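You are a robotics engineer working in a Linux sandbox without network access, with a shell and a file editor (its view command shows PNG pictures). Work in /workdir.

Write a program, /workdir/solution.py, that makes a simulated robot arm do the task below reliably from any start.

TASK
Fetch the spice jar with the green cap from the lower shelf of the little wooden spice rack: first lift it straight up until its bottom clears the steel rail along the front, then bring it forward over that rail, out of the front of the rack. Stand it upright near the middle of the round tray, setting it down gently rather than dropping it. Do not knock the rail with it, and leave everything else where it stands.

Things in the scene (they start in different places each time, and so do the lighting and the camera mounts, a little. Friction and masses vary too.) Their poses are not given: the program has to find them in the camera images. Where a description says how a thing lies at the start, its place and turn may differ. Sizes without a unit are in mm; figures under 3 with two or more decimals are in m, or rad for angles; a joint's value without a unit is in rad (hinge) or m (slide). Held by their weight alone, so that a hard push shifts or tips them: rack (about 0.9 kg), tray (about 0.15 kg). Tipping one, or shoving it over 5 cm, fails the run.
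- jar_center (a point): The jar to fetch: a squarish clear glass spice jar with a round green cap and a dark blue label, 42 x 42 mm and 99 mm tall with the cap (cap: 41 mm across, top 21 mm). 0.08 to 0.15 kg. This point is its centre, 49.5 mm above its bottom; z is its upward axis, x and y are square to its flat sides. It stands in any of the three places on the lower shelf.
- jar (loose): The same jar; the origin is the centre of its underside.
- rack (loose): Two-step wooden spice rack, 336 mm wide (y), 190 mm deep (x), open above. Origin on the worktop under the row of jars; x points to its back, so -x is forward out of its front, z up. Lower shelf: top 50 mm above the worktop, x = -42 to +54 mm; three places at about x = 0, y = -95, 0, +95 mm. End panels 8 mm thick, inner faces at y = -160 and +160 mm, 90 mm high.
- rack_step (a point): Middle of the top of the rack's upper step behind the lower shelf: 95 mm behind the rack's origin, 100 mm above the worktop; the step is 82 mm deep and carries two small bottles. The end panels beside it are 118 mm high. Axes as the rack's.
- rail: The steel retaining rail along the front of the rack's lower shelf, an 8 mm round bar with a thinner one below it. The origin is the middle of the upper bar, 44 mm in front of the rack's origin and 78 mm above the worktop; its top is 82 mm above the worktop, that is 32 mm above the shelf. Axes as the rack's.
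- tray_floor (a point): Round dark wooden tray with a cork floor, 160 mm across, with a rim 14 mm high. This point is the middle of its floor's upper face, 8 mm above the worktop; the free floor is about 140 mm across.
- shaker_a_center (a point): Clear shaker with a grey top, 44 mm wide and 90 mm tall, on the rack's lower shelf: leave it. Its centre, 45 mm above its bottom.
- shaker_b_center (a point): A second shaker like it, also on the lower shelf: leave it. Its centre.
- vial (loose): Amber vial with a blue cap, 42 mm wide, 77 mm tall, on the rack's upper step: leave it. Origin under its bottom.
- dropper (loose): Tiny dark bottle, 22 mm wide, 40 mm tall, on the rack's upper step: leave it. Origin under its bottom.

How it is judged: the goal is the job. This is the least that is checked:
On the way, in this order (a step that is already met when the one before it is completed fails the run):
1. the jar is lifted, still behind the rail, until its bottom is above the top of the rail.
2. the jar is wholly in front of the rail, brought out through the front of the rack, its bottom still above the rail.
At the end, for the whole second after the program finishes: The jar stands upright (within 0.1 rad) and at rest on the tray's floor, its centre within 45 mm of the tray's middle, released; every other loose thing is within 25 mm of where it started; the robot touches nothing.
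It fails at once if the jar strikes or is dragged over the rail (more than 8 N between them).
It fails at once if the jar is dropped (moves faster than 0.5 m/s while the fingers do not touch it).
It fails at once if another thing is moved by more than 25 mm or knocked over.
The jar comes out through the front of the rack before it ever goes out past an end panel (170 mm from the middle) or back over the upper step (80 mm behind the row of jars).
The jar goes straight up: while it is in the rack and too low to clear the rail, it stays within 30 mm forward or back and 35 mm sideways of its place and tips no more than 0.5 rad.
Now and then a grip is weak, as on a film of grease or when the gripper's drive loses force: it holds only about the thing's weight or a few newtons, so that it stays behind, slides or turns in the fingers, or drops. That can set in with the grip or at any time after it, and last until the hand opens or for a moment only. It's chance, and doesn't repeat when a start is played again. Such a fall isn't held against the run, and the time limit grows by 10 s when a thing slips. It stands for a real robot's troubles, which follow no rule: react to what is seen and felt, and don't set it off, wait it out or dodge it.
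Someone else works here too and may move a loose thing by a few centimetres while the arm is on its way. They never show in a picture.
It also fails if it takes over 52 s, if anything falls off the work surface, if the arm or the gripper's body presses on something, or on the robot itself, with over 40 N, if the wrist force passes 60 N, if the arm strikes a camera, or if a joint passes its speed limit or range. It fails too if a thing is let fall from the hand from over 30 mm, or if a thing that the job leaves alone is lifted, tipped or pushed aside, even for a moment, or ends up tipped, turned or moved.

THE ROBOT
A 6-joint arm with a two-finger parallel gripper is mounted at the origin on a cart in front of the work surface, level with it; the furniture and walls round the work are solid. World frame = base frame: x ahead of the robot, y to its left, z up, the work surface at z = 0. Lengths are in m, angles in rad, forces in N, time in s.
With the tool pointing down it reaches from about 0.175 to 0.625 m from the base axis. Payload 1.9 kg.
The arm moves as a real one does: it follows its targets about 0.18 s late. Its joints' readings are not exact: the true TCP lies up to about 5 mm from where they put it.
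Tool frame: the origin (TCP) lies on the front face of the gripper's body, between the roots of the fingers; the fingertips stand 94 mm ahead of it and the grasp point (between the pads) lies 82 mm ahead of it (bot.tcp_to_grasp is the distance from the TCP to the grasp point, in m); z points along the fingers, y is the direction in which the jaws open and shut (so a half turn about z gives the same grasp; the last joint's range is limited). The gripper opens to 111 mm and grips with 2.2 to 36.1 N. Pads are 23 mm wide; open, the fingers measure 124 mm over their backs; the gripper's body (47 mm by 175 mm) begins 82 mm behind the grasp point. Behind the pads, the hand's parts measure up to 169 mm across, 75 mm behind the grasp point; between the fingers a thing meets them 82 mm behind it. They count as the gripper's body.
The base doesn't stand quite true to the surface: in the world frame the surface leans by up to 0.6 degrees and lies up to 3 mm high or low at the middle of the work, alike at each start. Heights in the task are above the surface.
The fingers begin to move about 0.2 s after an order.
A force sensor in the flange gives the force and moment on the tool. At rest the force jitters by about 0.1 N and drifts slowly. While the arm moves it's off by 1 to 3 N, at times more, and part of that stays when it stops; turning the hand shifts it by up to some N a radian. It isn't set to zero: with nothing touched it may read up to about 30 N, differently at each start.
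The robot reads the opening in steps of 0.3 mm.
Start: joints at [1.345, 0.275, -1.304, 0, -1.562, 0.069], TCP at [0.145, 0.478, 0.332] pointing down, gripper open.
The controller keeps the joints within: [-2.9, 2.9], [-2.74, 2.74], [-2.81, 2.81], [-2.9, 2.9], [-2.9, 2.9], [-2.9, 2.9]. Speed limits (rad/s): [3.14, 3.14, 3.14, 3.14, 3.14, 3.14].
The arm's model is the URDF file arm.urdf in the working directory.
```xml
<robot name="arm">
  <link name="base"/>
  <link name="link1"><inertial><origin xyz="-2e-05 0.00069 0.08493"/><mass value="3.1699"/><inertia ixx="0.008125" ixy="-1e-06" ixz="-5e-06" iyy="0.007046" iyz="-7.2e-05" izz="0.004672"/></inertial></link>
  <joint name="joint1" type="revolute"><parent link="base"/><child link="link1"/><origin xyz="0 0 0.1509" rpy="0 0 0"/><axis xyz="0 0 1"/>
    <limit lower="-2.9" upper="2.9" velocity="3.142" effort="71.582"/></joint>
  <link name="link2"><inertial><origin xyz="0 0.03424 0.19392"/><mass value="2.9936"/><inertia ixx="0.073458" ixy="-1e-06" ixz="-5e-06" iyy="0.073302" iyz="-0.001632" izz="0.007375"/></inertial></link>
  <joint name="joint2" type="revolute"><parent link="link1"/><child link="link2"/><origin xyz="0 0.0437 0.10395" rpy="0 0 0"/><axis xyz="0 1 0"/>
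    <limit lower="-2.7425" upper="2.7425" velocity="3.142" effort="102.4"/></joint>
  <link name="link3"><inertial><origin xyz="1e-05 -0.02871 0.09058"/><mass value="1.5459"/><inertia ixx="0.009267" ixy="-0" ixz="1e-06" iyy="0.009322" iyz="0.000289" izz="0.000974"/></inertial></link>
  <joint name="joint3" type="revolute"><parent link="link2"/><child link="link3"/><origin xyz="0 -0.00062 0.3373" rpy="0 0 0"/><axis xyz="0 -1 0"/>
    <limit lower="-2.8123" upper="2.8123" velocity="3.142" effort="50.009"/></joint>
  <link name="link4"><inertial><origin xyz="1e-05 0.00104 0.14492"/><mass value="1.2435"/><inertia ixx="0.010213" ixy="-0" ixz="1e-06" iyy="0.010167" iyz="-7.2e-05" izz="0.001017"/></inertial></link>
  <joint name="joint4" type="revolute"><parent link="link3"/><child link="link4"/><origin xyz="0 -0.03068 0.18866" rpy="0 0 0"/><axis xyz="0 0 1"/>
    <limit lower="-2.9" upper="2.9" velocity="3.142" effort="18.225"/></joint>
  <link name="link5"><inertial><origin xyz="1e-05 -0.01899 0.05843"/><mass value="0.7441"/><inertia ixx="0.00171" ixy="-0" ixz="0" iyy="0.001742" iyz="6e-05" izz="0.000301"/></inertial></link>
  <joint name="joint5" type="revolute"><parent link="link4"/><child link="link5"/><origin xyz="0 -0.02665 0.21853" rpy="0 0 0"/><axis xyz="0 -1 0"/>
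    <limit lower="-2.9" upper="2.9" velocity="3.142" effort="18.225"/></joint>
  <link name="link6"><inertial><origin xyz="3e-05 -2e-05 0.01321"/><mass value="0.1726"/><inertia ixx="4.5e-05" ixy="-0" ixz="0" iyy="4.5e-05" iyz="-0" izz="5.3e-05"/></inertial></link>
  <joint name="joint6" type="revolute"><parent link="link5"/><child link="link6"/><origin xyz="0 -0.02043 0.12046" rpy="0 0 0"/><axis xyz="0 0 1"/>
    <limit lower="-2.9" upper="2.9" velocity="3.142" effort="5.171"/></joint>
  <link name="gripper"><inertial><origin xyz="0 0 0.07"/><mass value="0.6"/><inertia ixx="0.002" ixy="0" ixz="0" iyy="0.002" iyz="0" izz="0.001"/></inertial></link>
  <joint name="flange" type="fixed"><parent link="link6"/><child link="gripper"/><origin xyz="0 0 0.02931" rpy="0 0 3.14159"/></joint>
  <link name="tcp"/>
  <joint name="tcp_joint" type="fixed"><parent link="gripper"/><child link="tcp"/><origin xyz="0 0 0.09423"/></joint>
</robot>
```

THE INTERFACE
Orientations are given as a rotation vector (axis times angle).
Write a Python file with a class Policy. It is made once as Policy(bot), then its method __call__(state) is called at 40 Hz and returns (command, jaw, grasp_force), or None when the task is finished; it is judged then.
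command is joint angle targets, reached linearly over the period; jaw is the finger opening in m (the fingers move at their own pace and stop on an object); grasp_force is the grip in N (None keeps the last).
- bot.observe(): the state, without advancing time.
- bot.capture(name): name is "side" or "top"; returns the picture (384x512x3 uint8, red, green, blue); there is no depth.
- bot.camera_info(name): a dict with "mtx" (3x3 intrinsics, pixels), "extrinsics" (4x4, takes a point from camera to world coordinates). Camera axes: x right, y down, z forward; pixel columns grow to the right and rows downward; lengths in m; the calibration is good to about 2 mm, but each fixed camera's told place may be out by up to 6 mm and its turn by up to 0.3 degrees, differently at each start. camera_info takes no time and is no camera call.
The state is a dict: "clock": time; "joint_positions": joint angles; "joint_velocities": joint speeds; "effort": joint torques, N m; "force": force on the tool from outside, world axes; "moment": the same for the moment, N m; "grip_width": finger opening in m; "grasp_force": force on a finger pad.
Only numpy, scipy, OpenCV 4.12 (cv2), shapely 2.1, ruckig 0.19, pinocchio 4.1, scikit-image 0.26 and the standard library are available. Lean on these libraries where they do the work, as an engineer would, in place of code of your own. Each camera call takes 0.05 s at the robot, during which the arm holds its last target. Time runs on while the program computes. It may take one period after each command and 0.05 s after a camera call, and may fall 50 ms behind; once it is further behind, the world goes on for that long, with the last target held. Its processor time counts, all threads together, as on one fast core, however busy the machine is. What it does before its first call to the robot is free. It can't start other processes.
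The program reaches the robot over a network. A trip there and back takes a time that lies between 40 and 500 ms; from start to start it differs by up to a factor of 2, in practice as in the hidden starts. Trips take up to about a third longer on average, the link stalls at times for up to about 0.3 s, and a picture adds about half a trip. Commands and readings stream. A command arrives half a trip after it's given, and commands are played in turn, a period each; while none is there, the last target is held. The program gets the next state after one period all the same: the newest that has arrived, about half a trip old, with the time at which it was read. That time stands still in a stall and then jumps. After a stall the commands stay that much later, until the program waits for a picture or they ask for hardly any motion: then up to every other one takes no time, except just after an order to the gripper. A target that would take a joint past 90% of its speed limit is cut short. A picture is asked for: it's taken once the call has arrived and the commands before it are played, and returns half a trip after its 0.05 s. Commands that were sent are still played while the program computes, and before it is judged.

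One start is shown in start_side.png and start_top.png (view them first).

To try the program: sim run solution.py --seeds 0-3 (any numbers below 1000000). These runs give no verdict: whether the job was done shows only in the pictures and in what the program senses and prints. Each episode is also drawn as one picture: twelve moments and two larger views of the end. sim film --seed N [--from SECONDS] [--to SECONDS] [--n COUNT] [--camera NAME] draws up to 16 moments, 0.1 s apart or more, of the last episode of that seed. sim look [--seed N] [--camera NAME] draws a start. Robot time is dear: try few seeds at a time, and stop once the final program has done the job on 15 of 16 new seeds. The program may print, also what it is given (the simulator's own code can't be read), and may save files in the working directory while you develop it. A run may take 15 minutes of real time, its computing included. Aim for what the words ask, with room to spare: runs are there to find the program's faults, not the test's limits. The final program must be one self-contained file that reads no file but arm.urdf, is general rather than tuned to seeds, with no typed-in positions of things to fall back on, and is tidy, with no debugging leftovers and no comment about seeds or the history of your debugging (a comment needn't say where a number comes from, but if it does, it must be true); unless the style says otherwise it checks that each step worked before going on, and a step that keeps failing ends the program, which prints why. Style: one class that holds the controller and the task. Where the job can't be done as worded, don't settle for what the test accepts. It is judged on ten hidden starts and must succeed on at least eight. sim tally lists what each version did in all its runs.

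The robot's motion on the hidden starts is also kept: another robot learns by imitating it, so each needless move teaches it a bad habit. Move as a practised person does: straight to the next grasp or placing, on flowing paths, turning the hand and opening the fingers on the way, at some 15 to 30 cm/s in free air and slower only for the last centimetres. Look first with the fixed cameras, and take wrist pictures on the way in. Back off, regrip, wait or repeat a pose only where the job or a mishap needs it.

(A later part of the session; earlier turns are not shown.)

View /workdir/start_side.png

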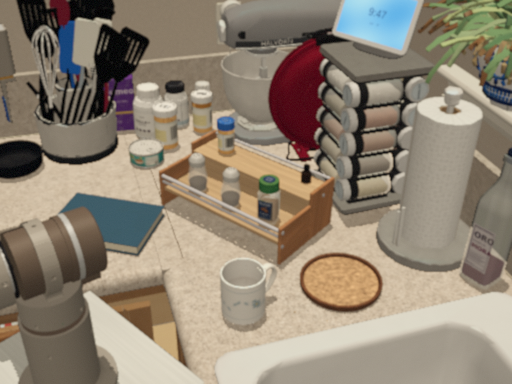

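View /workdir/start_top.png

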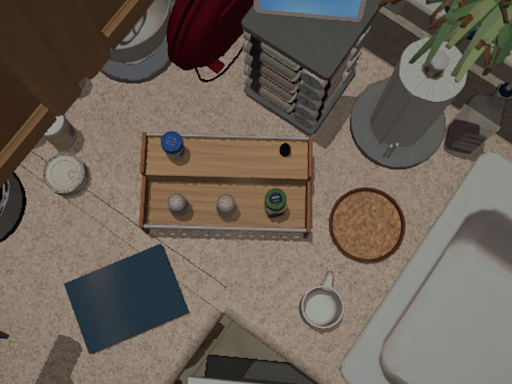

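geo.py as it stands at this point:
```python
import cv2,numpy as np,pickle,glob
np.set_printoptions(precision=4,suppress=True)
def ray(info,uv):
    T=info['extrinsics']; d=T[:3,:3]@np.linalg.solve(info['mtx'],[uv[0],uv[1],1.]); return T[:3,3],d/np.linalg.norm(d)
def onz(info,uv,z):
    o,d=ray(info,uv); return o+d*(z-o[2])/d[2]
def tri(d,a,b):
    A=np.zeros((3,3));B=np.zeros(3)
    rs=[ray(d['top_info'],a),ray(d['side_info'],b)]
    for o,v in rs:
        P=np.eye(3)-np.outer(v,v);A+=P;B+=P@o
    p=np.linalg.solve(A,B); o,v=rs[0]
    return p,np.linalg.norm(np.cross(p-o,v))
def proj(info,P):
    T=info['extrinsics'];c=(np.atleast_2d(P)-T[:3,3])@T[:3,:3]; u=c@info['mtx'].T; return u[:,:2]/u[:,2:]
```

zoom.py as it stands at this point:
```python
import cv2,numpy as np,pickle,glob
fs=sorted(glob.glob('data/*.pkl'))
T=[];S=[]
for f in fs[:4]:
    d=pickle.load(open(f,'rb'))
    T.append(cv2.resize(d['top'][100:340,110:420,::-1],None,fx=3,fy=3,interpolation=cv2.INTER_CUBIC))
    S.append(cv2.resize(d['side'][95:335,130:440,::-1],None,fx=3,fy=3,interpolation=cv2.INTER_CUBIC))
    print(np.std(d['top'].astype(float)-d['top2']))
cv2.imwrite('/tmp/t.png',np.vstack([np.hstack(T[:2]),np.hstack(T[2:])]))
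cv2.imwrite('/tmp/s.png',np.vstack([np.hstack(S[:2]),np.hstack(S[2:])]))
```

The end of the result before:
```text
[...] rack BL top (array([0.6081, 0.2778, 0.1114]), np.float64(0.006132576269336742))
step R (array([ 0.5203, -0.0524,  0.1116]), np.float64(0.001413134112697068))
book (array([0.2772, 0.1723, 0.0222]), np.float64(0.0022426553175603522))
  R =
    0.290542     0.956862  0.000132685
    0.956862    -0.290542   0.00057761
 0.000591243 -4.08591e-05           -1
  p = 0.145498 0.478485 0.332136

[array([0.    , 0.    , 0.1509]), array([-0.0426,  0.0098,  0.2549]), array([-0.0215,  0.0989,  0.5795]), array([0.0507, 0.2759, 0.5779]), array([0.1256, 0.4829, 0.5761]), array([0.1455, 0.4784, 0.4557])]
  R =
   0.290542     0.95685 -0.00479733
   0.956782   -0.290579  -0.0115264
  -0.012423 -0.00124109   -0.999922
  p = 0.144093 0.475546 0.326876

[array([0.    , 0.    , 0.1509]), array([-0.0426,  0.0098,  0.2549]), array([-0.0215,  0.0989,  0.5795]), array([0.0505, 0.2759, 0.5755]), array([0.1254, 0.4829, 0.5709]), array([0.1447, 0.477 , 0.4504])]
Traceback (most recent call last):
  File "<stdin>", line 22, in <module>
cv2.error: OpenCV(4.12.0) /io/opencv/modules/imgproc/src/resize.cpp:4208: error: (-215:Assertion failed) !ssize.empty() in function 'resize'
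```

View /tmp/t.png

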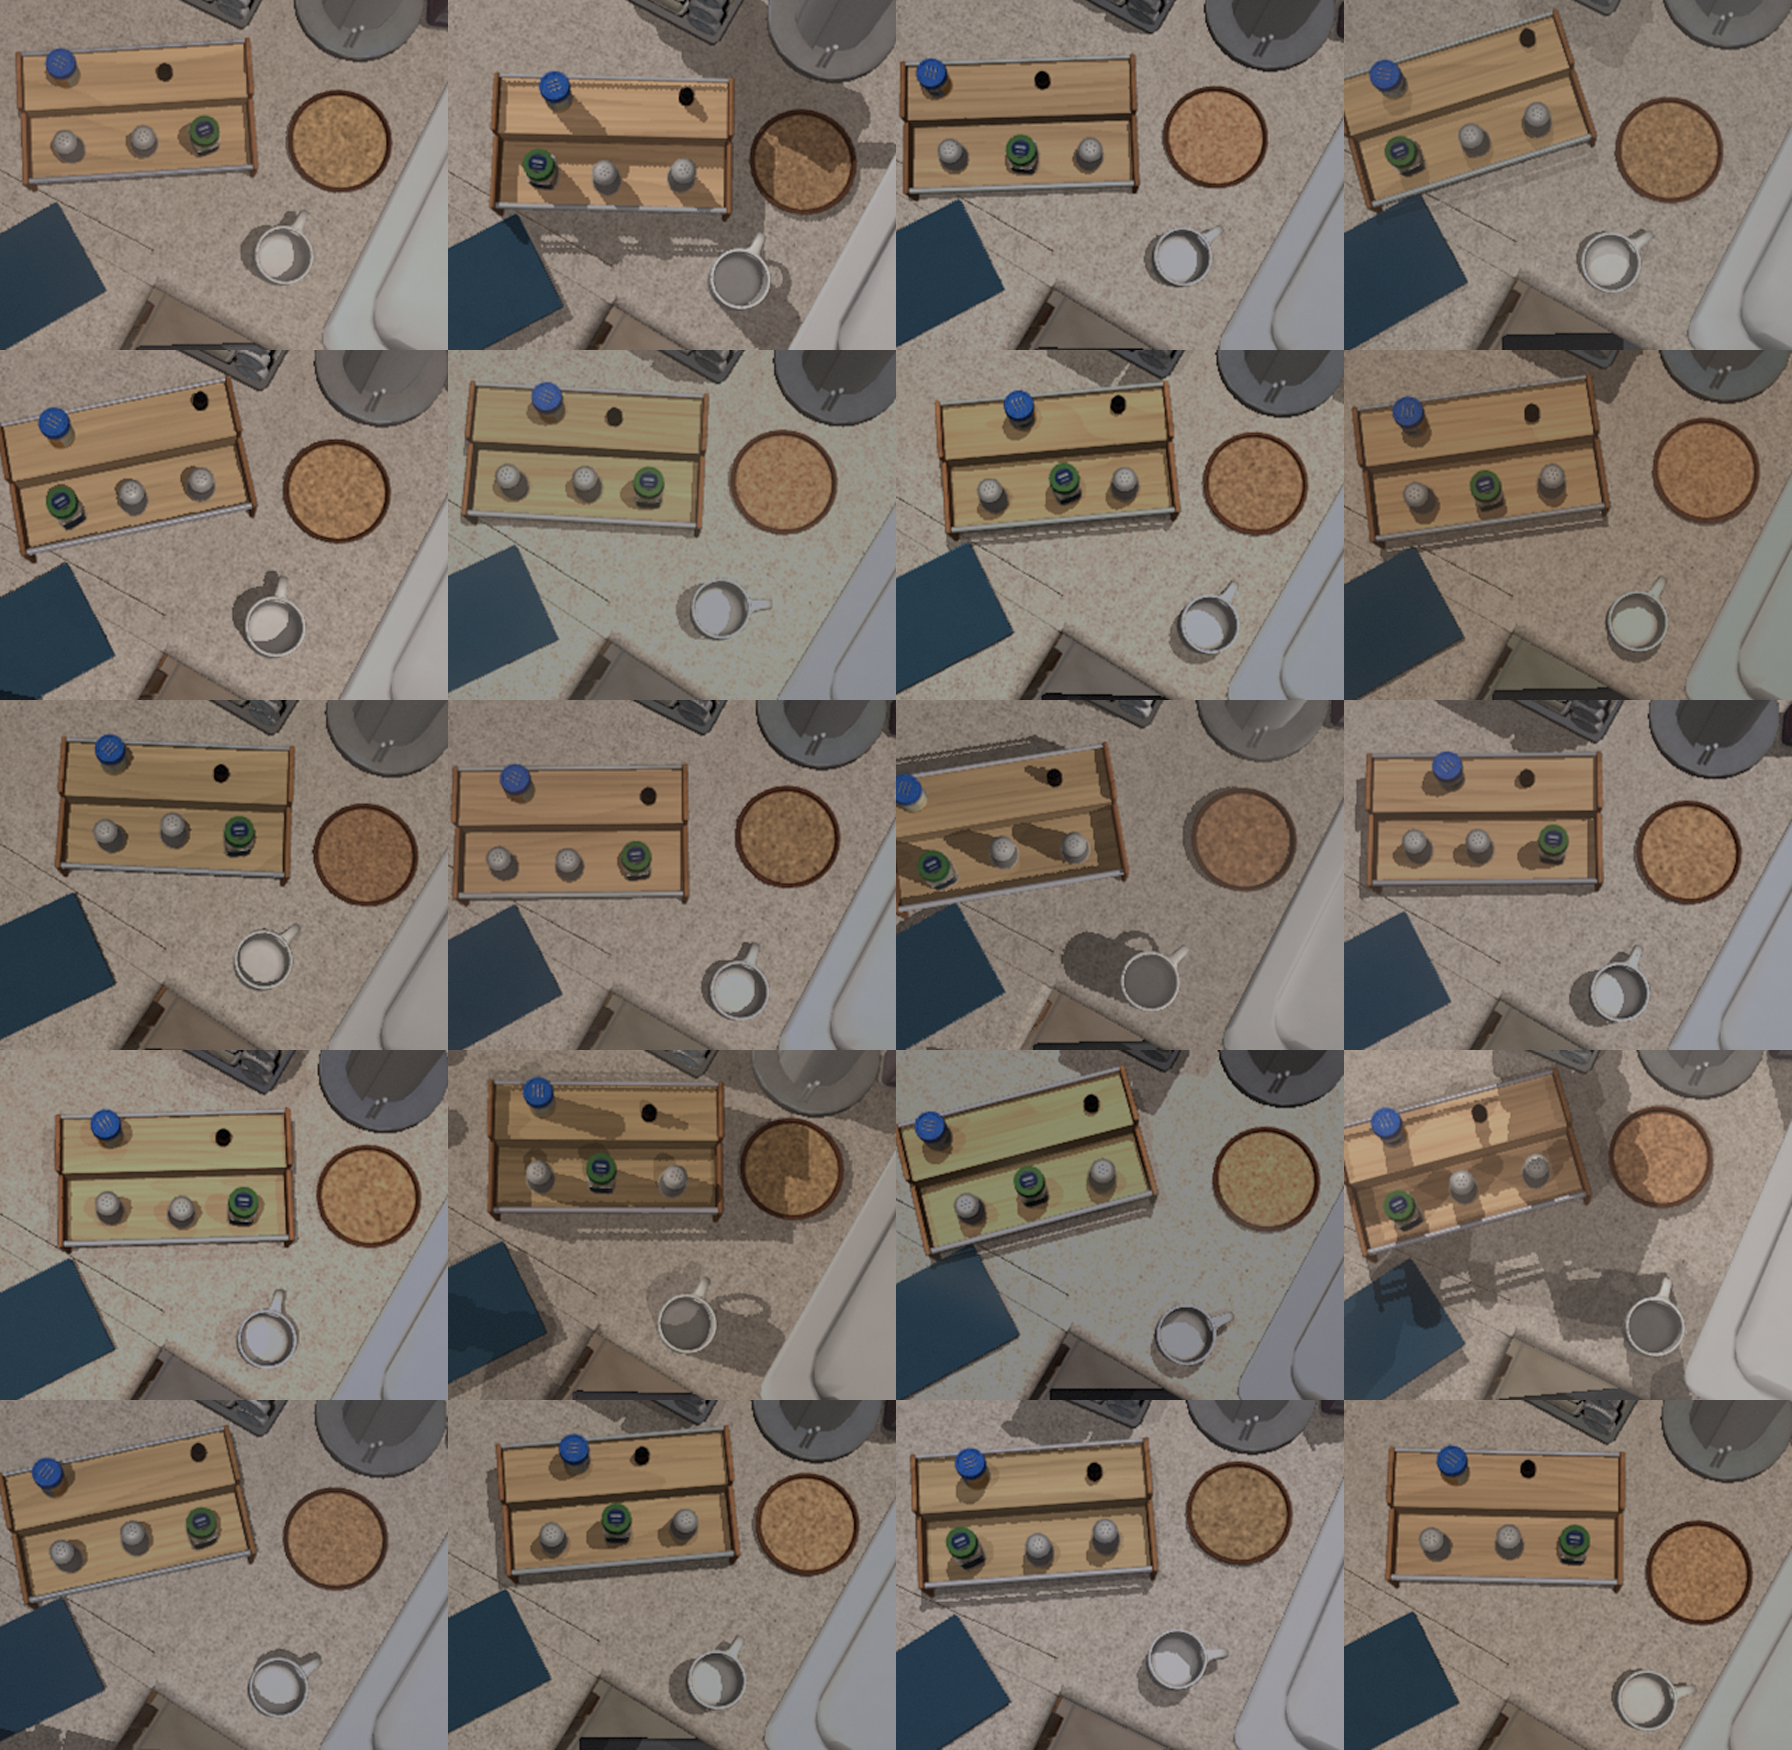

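```bash
cd /workdir; cat > solution.py <<'E'
"""Fetch the green-capped spice jar from the rack and stand it on the tray."""
from types import SimpleNamespace

import cv2
import numpy as np
import pinocchio as pin
from scipy.ndimage import uniform_filter1d
from scipy.optimize import minimize
from scipy.spatial.transform import Rotation

DT = 0.025
UP = np.array([0.0, 0.0, 1.0])

# Things, in m. Rack figures are in the rack's frame.
JAR_WIDTH = 0.042
JAR_HEIGHT = 0.099
CAP_RADIUS = 0.0205
CAP_HEIGHT = 0.021
CAP_LABEL_RADIUS = 0.012
CAP_CENTRE = JAR_HEIGHT - CAP_HEIGHT / 2
SHELF_Z = 0.050
RAIL_X = -0.044
RAIL_TOP = 0.082
RACK_FRONT, RACK_STEP, RACK_BACK, RACK_SIDE = -0.052, 0.054, 0.138, 0.168
TRAY_RADIUS = 0.080
TRAY_RIM = 0.014
TRAY_FLOOR = 0.008

# The part of the worktop that is searched, as a map with x along its columns.
MAP_ORIGIN = np.array([0.10, -0.45])
MAP_SIZE = (340, 460)
MAP_CELL = 0.002

GRASP_HEIGHT = 0.057
GRIP_FORCE = 20.0
JAW_OPEN = 0.074
CARRY_Z = 0.115
FAST, MEDIUM, TOUCH = 0.28, 0.16, 0.015
ACCELERATION = 0.8


class Policy:
    def __init__(self, bot):
        self.model = pin.buildModelFromUrdf("arm.urdf")
        self.data = self.model.createData()
        self.tcp = self.model.getFrameId("tcp")
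        self.bot = bot
        self.state = bot.observe()
        self.q = np.array(self.state["joint_positions"])
        self.pos, self.rot = self._hand(self.q)
        self.jaw = self.state["grip_width"]
        self.steps = self._task()

    def __call__(self, state):
        self.state = state
        try:
            next(self.steps)
        except StopIteration:
            return None
        except RuntimeError as why:
            print("Stopped:", why)
            return None
        return self.q.copy(), self.jaw, GRIP_FORCE

    def _task(self):
        top, side = self._look("top"), self._look("side")
        tray = self._find_tray(top)
        rack = self._find_rack(top, tray)
        cap = self._find_cap(top, side)
        yaw = self._jar_yaw(top, cap)
        print('cap', cap, 'yaw', yaw, 'rack', rack, 'tray', tray, self._find_tray(side), self._fit_rack(side, rack))
        z = SHELF_Z + CAP_CENTRE
        a, b = (self._on_plane(v, self._match_cap(v, cap, UP, 8)[0], z) for v in (top, side))
        print('top', a, 'side', b)
        jar = 0.65 * a + 0.35 * b
        grasp = np.array([jar[0], jar[1], SHELF_Z + GRASP_HEIGHT])
        rot = self._pointing_down(yaw)
        hover = grasp + 0.075 * UP
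        self.jaw = JAW_OPEN
        yield from self._move([hover + 0.04 * UP, hover], rot)
        side = self._look("side")
        b2 = self._on_plane(side, self._match_cap(side, cap, UP, 30)[0], z)
        print('hover', b2 - b, self._fit_rack(side, rack))
        if np.linalg.norm(b2 - b) > 0.004:
            grasp += b2 - b
            yield from self._move([grasp + 0.07 * UP, grasp], speed=MEDIUM)
        else:
            yield from self._move([grasp], speed=MEDIUM)
        self.jaw = 0.0
        for _ in range(40):
            yield
            if self.state["grasp_force"] > 0.7 * GRIP_FORCE:
                break
        lifted = grasp + (CARRY_Z - SHELF_Z) * UP
        yield from self._move([lifted], speed=MEDIUM)
        side = self._look("side")
        back = np.array([np.cos(rack[2]), np.sin(rack[2]), 0])
        left = np.cross(UP, back)
        origin = np.array([rack[0], rack[1], lifted[2]])
        out = origin - 0.11 * back + left * ((lifted - origin) @ left)
        corner = origin - 0.10 * back - left * 0.19
        place = np.array([tray[0], tray[1], TRAY_FLOOR + GRASP_HEIGHT])
        yield from self._move([out, corner, place + (CARRY_Z - TRAY_FLOOR) * UP, place + 0.04 * UP], self._pointing_down(0))
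        side = self._look("side")
        print('tray', self._find_tray(side))
        tray2 = self._find_tray(side)
        place[:2] = tray2
        yield from self._move([place + 0.01 * UP], speed=MEDIUM)
        for _ in range(8):
            yield
        f0 = self.state["force"][2]
        for _ in range(50):
            self._aim(self.pos - TOUCH * DT * UP, self.rot)
            yield
            if self.state["force"][2] - f0 > 3:
                break
        self.jaw = JAW_OPEN
        for _ in range(20):
            yield
        yield from self._move([self.pos + 0.08 * UP])
        self._look("side")

    # ---- motion

    def _hand(self, q):
        pin.framesForwardKinematics(self.model, self.data, q)
        tcp = self.data.oMf[self.tcp]
        return tcp.translation + self.bot.tcp_to_grasp * tcp.rotation[:, 2], tcp.rotation.copy()

    def _solve(self, pos, rot, q):
        goal = pin.SE3(rot, pos - self.bot.tcp_to_grasp * rot[:, 2])
        for _ in range(40):
            pin.framesForwardKinematics(self.model, self.data, q)
            error = pin.log6(self.data.oMf[self.tcp].actInv(goal)).vector
            if np.linalg.norm(error) < 2e-5:
                return q
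            jac = pin.computeFrameJacobian(self.model, self.data, q, self.tcp)
            q = q + np.linalg.solve(jac.T @ jac + 1e-5 * np.eye(6), jac.T @ error)
        return None

    def _aim(self, pos, rot):
        q = self._solve(pos, rot, self.q)
        if q is None:
            raise RuntimeError("out of reach")
        self.q, self.pos, self.rot = q, pos, rot

    def _pointing_down(self, yaw):
        x = np.array([np.cos(yaw), np.sin(yaw), 0.0])
        if x @ self.rot[:, 0] < 0:
            x = -x
        return np.column_stack([x, np.cross(-UP, x), -UP])

    def _move(self, points, rot=None, speed=FAST, blend=0.05):
        points = [self.pos, *points]
        path = [points[0]]
        t = np.linspace(0, 1, 24)[:, None]
        for a, b, c in zip(points, points[1:], points[2:]):
            ends = []
            for p, last in ((a, a is points[0]), (c, c is points[-1])):
                gap = np.linalg.norm(p - b) + 1e-9
                ends.append(b + (p - b) * min(blend / gap, 0.95 if last else 0.5))
            path.extend((1 - t) ** 2 * ends[0] + 2 * t * (1 - t) * b + t ** 2 * ends[1])
        path = np.array(path + [points[-1]])
        arc = np.r_[0, np.cumsum(np.linalg.norm(np.diff(path, axis=0), axis=1) + 1e-9)]
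        s = np.linspace(0, arc[-1], 160)
        path = np.column_stack([np.interp(s, arc, c) for c in path.T])
        curvature = np.linalg.norm(np.gradient(np.gradient(path, s, axis=0), s, axis=0), axis=1)
        limit = np.minimum(speed ** 2, ACCELERATION / (curvature + 1e-9))
        limit[[0, -1]] = 0
        v = np.sqrt((limit + 2 * ACCELERATION * np.abs(s[:, None] - s)).min(axis=1))
        times = np.r_[0, np.cumsum(2 * np.diff(s) / (v[1:] + v[:-1]))]
        along = np.interp(np.arange(-2 * DT, times[-1] + 3 * DT, DT), times, s)
        along = uniform_filter1d(along, 5, mode="nearest")[1:]
        start = self.rot
        turn = np.zeros(3) if rot is None else Rotation.from_matrix(start.T @ rot).as_rotvec()
        for d in along:
            share = d / s[-1]
            self._aim(np.array([np.interp(d, s, c) for c in path.T]), start @ pin.exp3(share * turn))
            yield

    # ---- vision

    def _look(self, name):
        rgb = self.bot.capture(name).astype(np.float32)
        info = self.bot.camera_info(name)
        r, g, b = cv2.split(cv2.log(cv2.GaussianBlur(rgb, (0, 0), 0.6) + 4))
        warm = (r + g) / 2 - b
        rows, cols = warm.shape
        worktop = np.median(warm[rows // 4::4, cols // 4:-cols // 4:4])
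        extrinsics = np.asarray(info["extrinsics"])
        return SimpleNamespace(
            rgb=rgb, eye=extrinsics[:3, 3],
            matrix=np.asarray(info["mtx"]) @ np.linalg.inv(extrinsics)[:3],
            wood=np.clip((warm - worktop - 0.04) / 0.18, 0, 1).astype(np.float32),
            green=np.clip(np.minimum(g - r + 0.03, g - b - 0.12) / 0.2, 0, 1))

    @staticmethod
    def _project(view, points):
        h = points @ view.matrix[:, :3].T + view.matrix[:, 3]
        return h[..., :2] / h[..., 2:]

    @staticmethod
    def _ray(view, pixel):
        ray = np.linalg.solve(view.matrix[:, :3], [*pixel, 1.0])
        return ray / np.linalg.norm(ray)

    def _on_plane(self, view, pixel, z):
        ray = self._ray(view, pixel)
        return view.eye + ray * (z - view.eye[2]) / ray[2]

    @staticmethod
    def _map(view, image, z, origin=MAP_ORIGIN, size=MAP_SIZE, cell=MAP_CELL):
        grid = np.array([[cell, 0, origin[0]], [0, cell, origin[1]], [0, 0, z], [0, 0, 1]])
        return cv2.warpPerspective(image, view.matrix @ grid, size,
                                   flags=cv2.INTER_LINEAR | cv2.WARP_INVERSE_MAP)

    @staticmethod
    def _fill(canvas, pixels, value):
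        hull = cv2.convexHull(np.round(16 * pixels).astype(np.int32))
        cv2.fillConvexPoly(canvas, hull, value, shift=4)

    def _find_tray(self, view):
        half = round(TRAY_RADIUS / MAP_CELL) + 6
        radius = MAP_CELL * np.hypot(*np.mgrid[-half:half + 1, -half:half + 1]) - TRAY_RADIUS
        inside, outside = (radius < 0) & (radius > -0.012), (radius > 0) & (radius < 0.012)
        template = (inside / inside.sum() - outside / outside.sum()).astype(np.float32)
        score = cv2.matchTemplate(self._map(view, view.wood, TRAY_RIM / 2), template, cv2.TM_CCORR)
        _, best, _, at = cv2.minMaxLoc(score)
        self.score = best
        return MAP_ORIGIN + MAP_CELL * (np.array(at) + half)

    def _find_rack(self, top, tray):
        wood = (self._map(top, top.wood, RAIL_TOP) > 0.5).astype(np.uint8)
        for contour in cv2.findContours(wood, cv2.RETR_EXTERNAL, cv2.CHAIN_APPROX_SIMPLE)[0]:
            centre, size, angle = cv2.minAreaRect(contour)
            error = MAP_CELL * np.sort(size) - [RACK_BACK - RACK_FRONT, 2 * RACK_SIDE]
            if np.abs(error).max() < 0.04:
                yaw = np.radians(angle + (90 if size[0] > size[1] else 0))
                yaw = (yaw + np.pi / 2) % np.pi - np.pi / 2
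                origin = MAP_ORIGIN + MAP_CELL * np.array(centre)
                origin -= (RACK_FRONT + RACK_BACK) / 2 * np.array([np.cos(yaw), np.sin(yaw)])
                return self._fit_rack(top, np.r_[origin, yaw])
        raise RuntimeError("the rack is not in sight")

    def _rack_boxes(self, rack):
        boxes = [((RAIL_X + 0.006, RACK_STEP), (-0.16, 0.16), (0.042, SHELF_Z)),
                 ((RACK_STEP, RACK_BACK - 0.008), (-0.16, 0.16), (SHELF_Z, 0.1))]
        for panel in ((-RACK_SIDE, -0.16), (0.16, RACK_SIDE)):
            boxes += [((RACK_FRONT, RACK_STEP), panel, (0, 0.09)), ((RACK_STEP, RACK_BACK), panel, (0, 0.118))]
        corners = np.array([[(x, y, z) for x in xs for y in ys for z in zs] for xs, ys, zs in boxes])
        return corners @ pin.exp3(rack[2] * UP).T + [rack[0], rack[1], 0]

    def _fit_rack(self, view, guess):
        evidence = view.wood - 0.4
        mask = np.zeros(evidence.shape, np.uint8)

        def cost(rack):
            mask[:] = 0
            for box in self._project(view, self._rack_boxes(rack)):
                self._fill(mask, box, 1)
            return -cv2.mean(evidence, mask)[0] * cv2.countNonZero(mask)

        simplex = guess + np.vstack([np.zeros(3), np.diag([0.015, 0.015, 0.06])])
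        return minimize(cost, guess, method="Nelder-Mead",
                        options=dict(initial_simplex=simplex, xatol=2e-3, fatol=20, maxfev=90)).x

    def _green_blobs(self, view):
        mask = cv2.morphologyEx((view.green > 0.5).astype(np.uint8), cv2.MORPH_CLOSE, np.ones((3, 3)))
        blobs = []
        for contour in cv2.findContours(mask, cv2.RETR_EXTERNAL, cv2.CHAIN_APPROX_SIMPLE)[0]:
            m = cv2.moments(cv2.convexHull(contour))
            if 30 < m["m00"] < 900:
                blobs.append((np.array([m["m10"], m["m01"]]) / m["m00"], m["m00"]))
        return blobs

    def _find_cap(self, top, side):
        best, best_area = None, 0
        for a, area_a in self._green_blobs(top):
            for b, area_b in self._green_blobs(side):
                rays = np.column_stack([self._ray(top, a), -self._ray(side, b)])
                depth = np.linalg.lstsq(rays, side.eye - top.eye, rcond=None)[0]
                p, other = top.eye + depth[0] * rays[:, 0], side.eye - depth[1] * rays[:, 1]
                if (np.linalg.norm(p - other) < 0.025 and -0.02 < p[2] < 0.2 and np.hypot(*p[:2]) < 0.7
                        and min(area_a, area_b) > best_area):
                    best, best_area = (p + other) / 2, min(area_a, area_b)
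        return best

    def _match_cap(self, view, cap, axis, reach):
        zoom, half = 3, 18
        u = np.cross(axis, view.eye - cap)
        u /= np.linalg.norm(u)
        angles = np.linspace(0, 2 * np.pi, 32, endpoint=False)[:, None]
        ring = np.cos(angles) * u + np.sin(angles) * np.cross(axis, u)
        lid = CAP_HEIGHT / 2 * axis
        pixel = self._project(view, cap)
        size = (2 * half + 1) * zoom
        shape = np.zeros((size, size), np.float32)
        parts = [(np.r_[CAP_RADIUS * ring + lid, CAP_RADIUS * ring - lid], 1)]
        if axis @ (view.eye - cap) > 0:
            parts.append((CAP_LABEL_RADIUS * ring + lid, 0))
        for points, value in parts:
            self._fill(shape, zoom * (self._project(view, cap + points) - pixel) + size // 2, value)
        template = shape - cv2.GaussianBlur(shape, (0, 0), 3 * zoom)
        patch = cv2.getRectSubPix(view.green, (2 * (half + reach) + 1,) * 2, tuple(pixel))
        score = cv2.matchTemplate(cv2.resize(patch, None, fx=zoom, fy=zoom), template, cv2.TM_CCORR)
        _, best, _, at = cv2.minMaxLoc(score)
        return pixel + np.array(at) / zoom - reach, best / (template * shape).sum()

    def _jar_yaw(self, top, cap):
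        lid = cap + CAP_HEIGHT / 2 * UP
        cell, half = 0.0005, 28
        red = self._map(top, top.rgb[..., 0], lid[2], lid[:2] - half * cell, (2 * half + 1,) * 2, cell)
        dy, dx = np.gradient(cv2.GaussianBlur(red, (0, 0), 1.2))
        disc = cell * np.hypot(*np.mgrid[-half:half + 1, -half:half + 1]) < 0.009
        return np.angle((((dx + 1j * dy) ** 2)[disc]).sum()) / 2
E
cat > off.py <<'E'
from geo import *
import time, solution, importlib
from solution import *
class Bot:
    tcp_to_grasp=.082
    def __init__(s,d): s.d=d
    def observe(s): return dict(joint_positions=np.array([1.345,0.275,-1.304,0,-1.562,0.069]),grip_width=.11,clock=0,joint_velocities=np.zeros(6),force=np.zeros(3),grasp_force=0)
    def capture(s,n): return s.d[n]
    def camera_info(s,n): return s.d[n+'_info']
def draw(p,v,rack,tray,cap,yaw):
    im=cv2.resize(v.rgb.astype(np.uint8)[:,:,::-1],None,fx=3,fy=3,interpolation=cv2.INTER_CUBIC)
    P=lambda x:np.round(p._project(v,x)*3+1).astype(np.int32)
    for b in p._rack_boxes(rack): cv2.polylines(im,[cv2.convexHull(P(b))],True,(0,255,255),1)
    a=np.linspace(0,6.29,40); ring=np.c_[np.cos(a),np.sin(a),0*a]
    cv2.polylines(im,[P(ring*.08+[*tray,.014])],True,(255,0,255),1)
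    for dz in (-.0105,.0105): cv2.polylines(im,[P(ring*.0205+cap+[0,0,dz])],True,(0,0,255),1)
    sq=np.array([[1,1,0],[1,-1,0],[-1,-1,0],[-1,1,0]])*.021@pin.exp3(yaw*UP).T
    cv2.polylines(im,[P(sq+cap-[0,0,.0885])],True,(255,255,255),1)
    return im
if __name__=='__main__':
  T=[]
  for f in sorted(glob.glob('data/c*.pkl')):
    d=pickle.load(open(f,'rb')); p=Policy(Bot(d)); t=time.process_time()
    top,side=p._look('top'),p._look('side'); t1=time.process_time()
    tray=p._find_tray(top); s1=p.score; t2=time.process_time(); rack=p._find_rack(top,tray); t3=time.process_time(); cap=p._find_cap(top,side); 
    m=[p._match_cap(v,cap,UP,8) for v in (top,side)]; a,b=[p._on_plane(v,k[0],.1385) for v,k in zip((top,side),m)]
    yaw=p._jar_yaw(top,a); t4=time.process_time(); r2=p._fit_rack(side,rack+[.03,-.02,.1]); tr2=p._find_tray(side)
    print(tray,tr2,s1,p.score,rack,r2,cap,a,b,yaw,m[0][1],m[1][1],np.diff([t,t1,t2,t3,t4]))
    T.append(np.hstack([draw(p,top,rack,tray,a,yaw)[330:830,330:1280],draw(p,side,r2,tr2,b,yaw)[330:830,390:1290]]))
  cv2.imwrite('/tmp/t.png',np.vstack(T))
E
python3 off.py
```

View /tmp/t.png

```text
[ 0.498 -0.16 ] [ 0.502 -0.172] 0.9027364253997803 0.7848778963088989 [0.4861 0.1279 0.0036] [ 0.4864  0.1187 -0.0097] [0.4861 0.2233 0.1345] [0.4809 0.2264 0.1385] [0.4872 0.2156 0.1385] -0.09075232 0.71875256 0.60249823 [0.0156 0.0071 0.012  0.0116]
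[ 0.512 -0.164] [ 0.514 -0.16 ] 0.9074678421020508 0.7714351415634155 [0.4783 0.1314 0.2   ] [0.4743 0.1343 0.1919] [0.4908 0.0366 0.1391] [0.4922 0.036  0.1385] [0.4934 0.039  0.1385] -0.032920226 0.6897032 0.544124 [0.0092 0.0036 0.0083 0.0094]
[ 0.546 -0.192] [ 0.55 -0.18] 0.9210256338119507 0.6812272071838379 [0.4901 0.1039 0.0157] [0.4901 0.1172 0.0065] [0.4767 0.2004 0.1481] [0.4819 0.2004 0.1385] [0.4866 0.215  0.1385] -0.13976221 0.69596285 0.63548964 [0.0075 0.0035 0.01   0.0108]
[ 0.512 -0.182] [ 0.502 -0.18 ] 0.9044363498687744 0.7776695489883423 [ 0.4763  0.111  -0.0143] [ 0.4617  0.1119 -0.0262] [0.4703 0.0142 0.1329] [0.4731 0.0118 0.1385] [0.4628 0.0111 0.1385] 0.18592228 0.7432061 0.58081585 [0.0066 0.0034 0.0104 0.0067]
```

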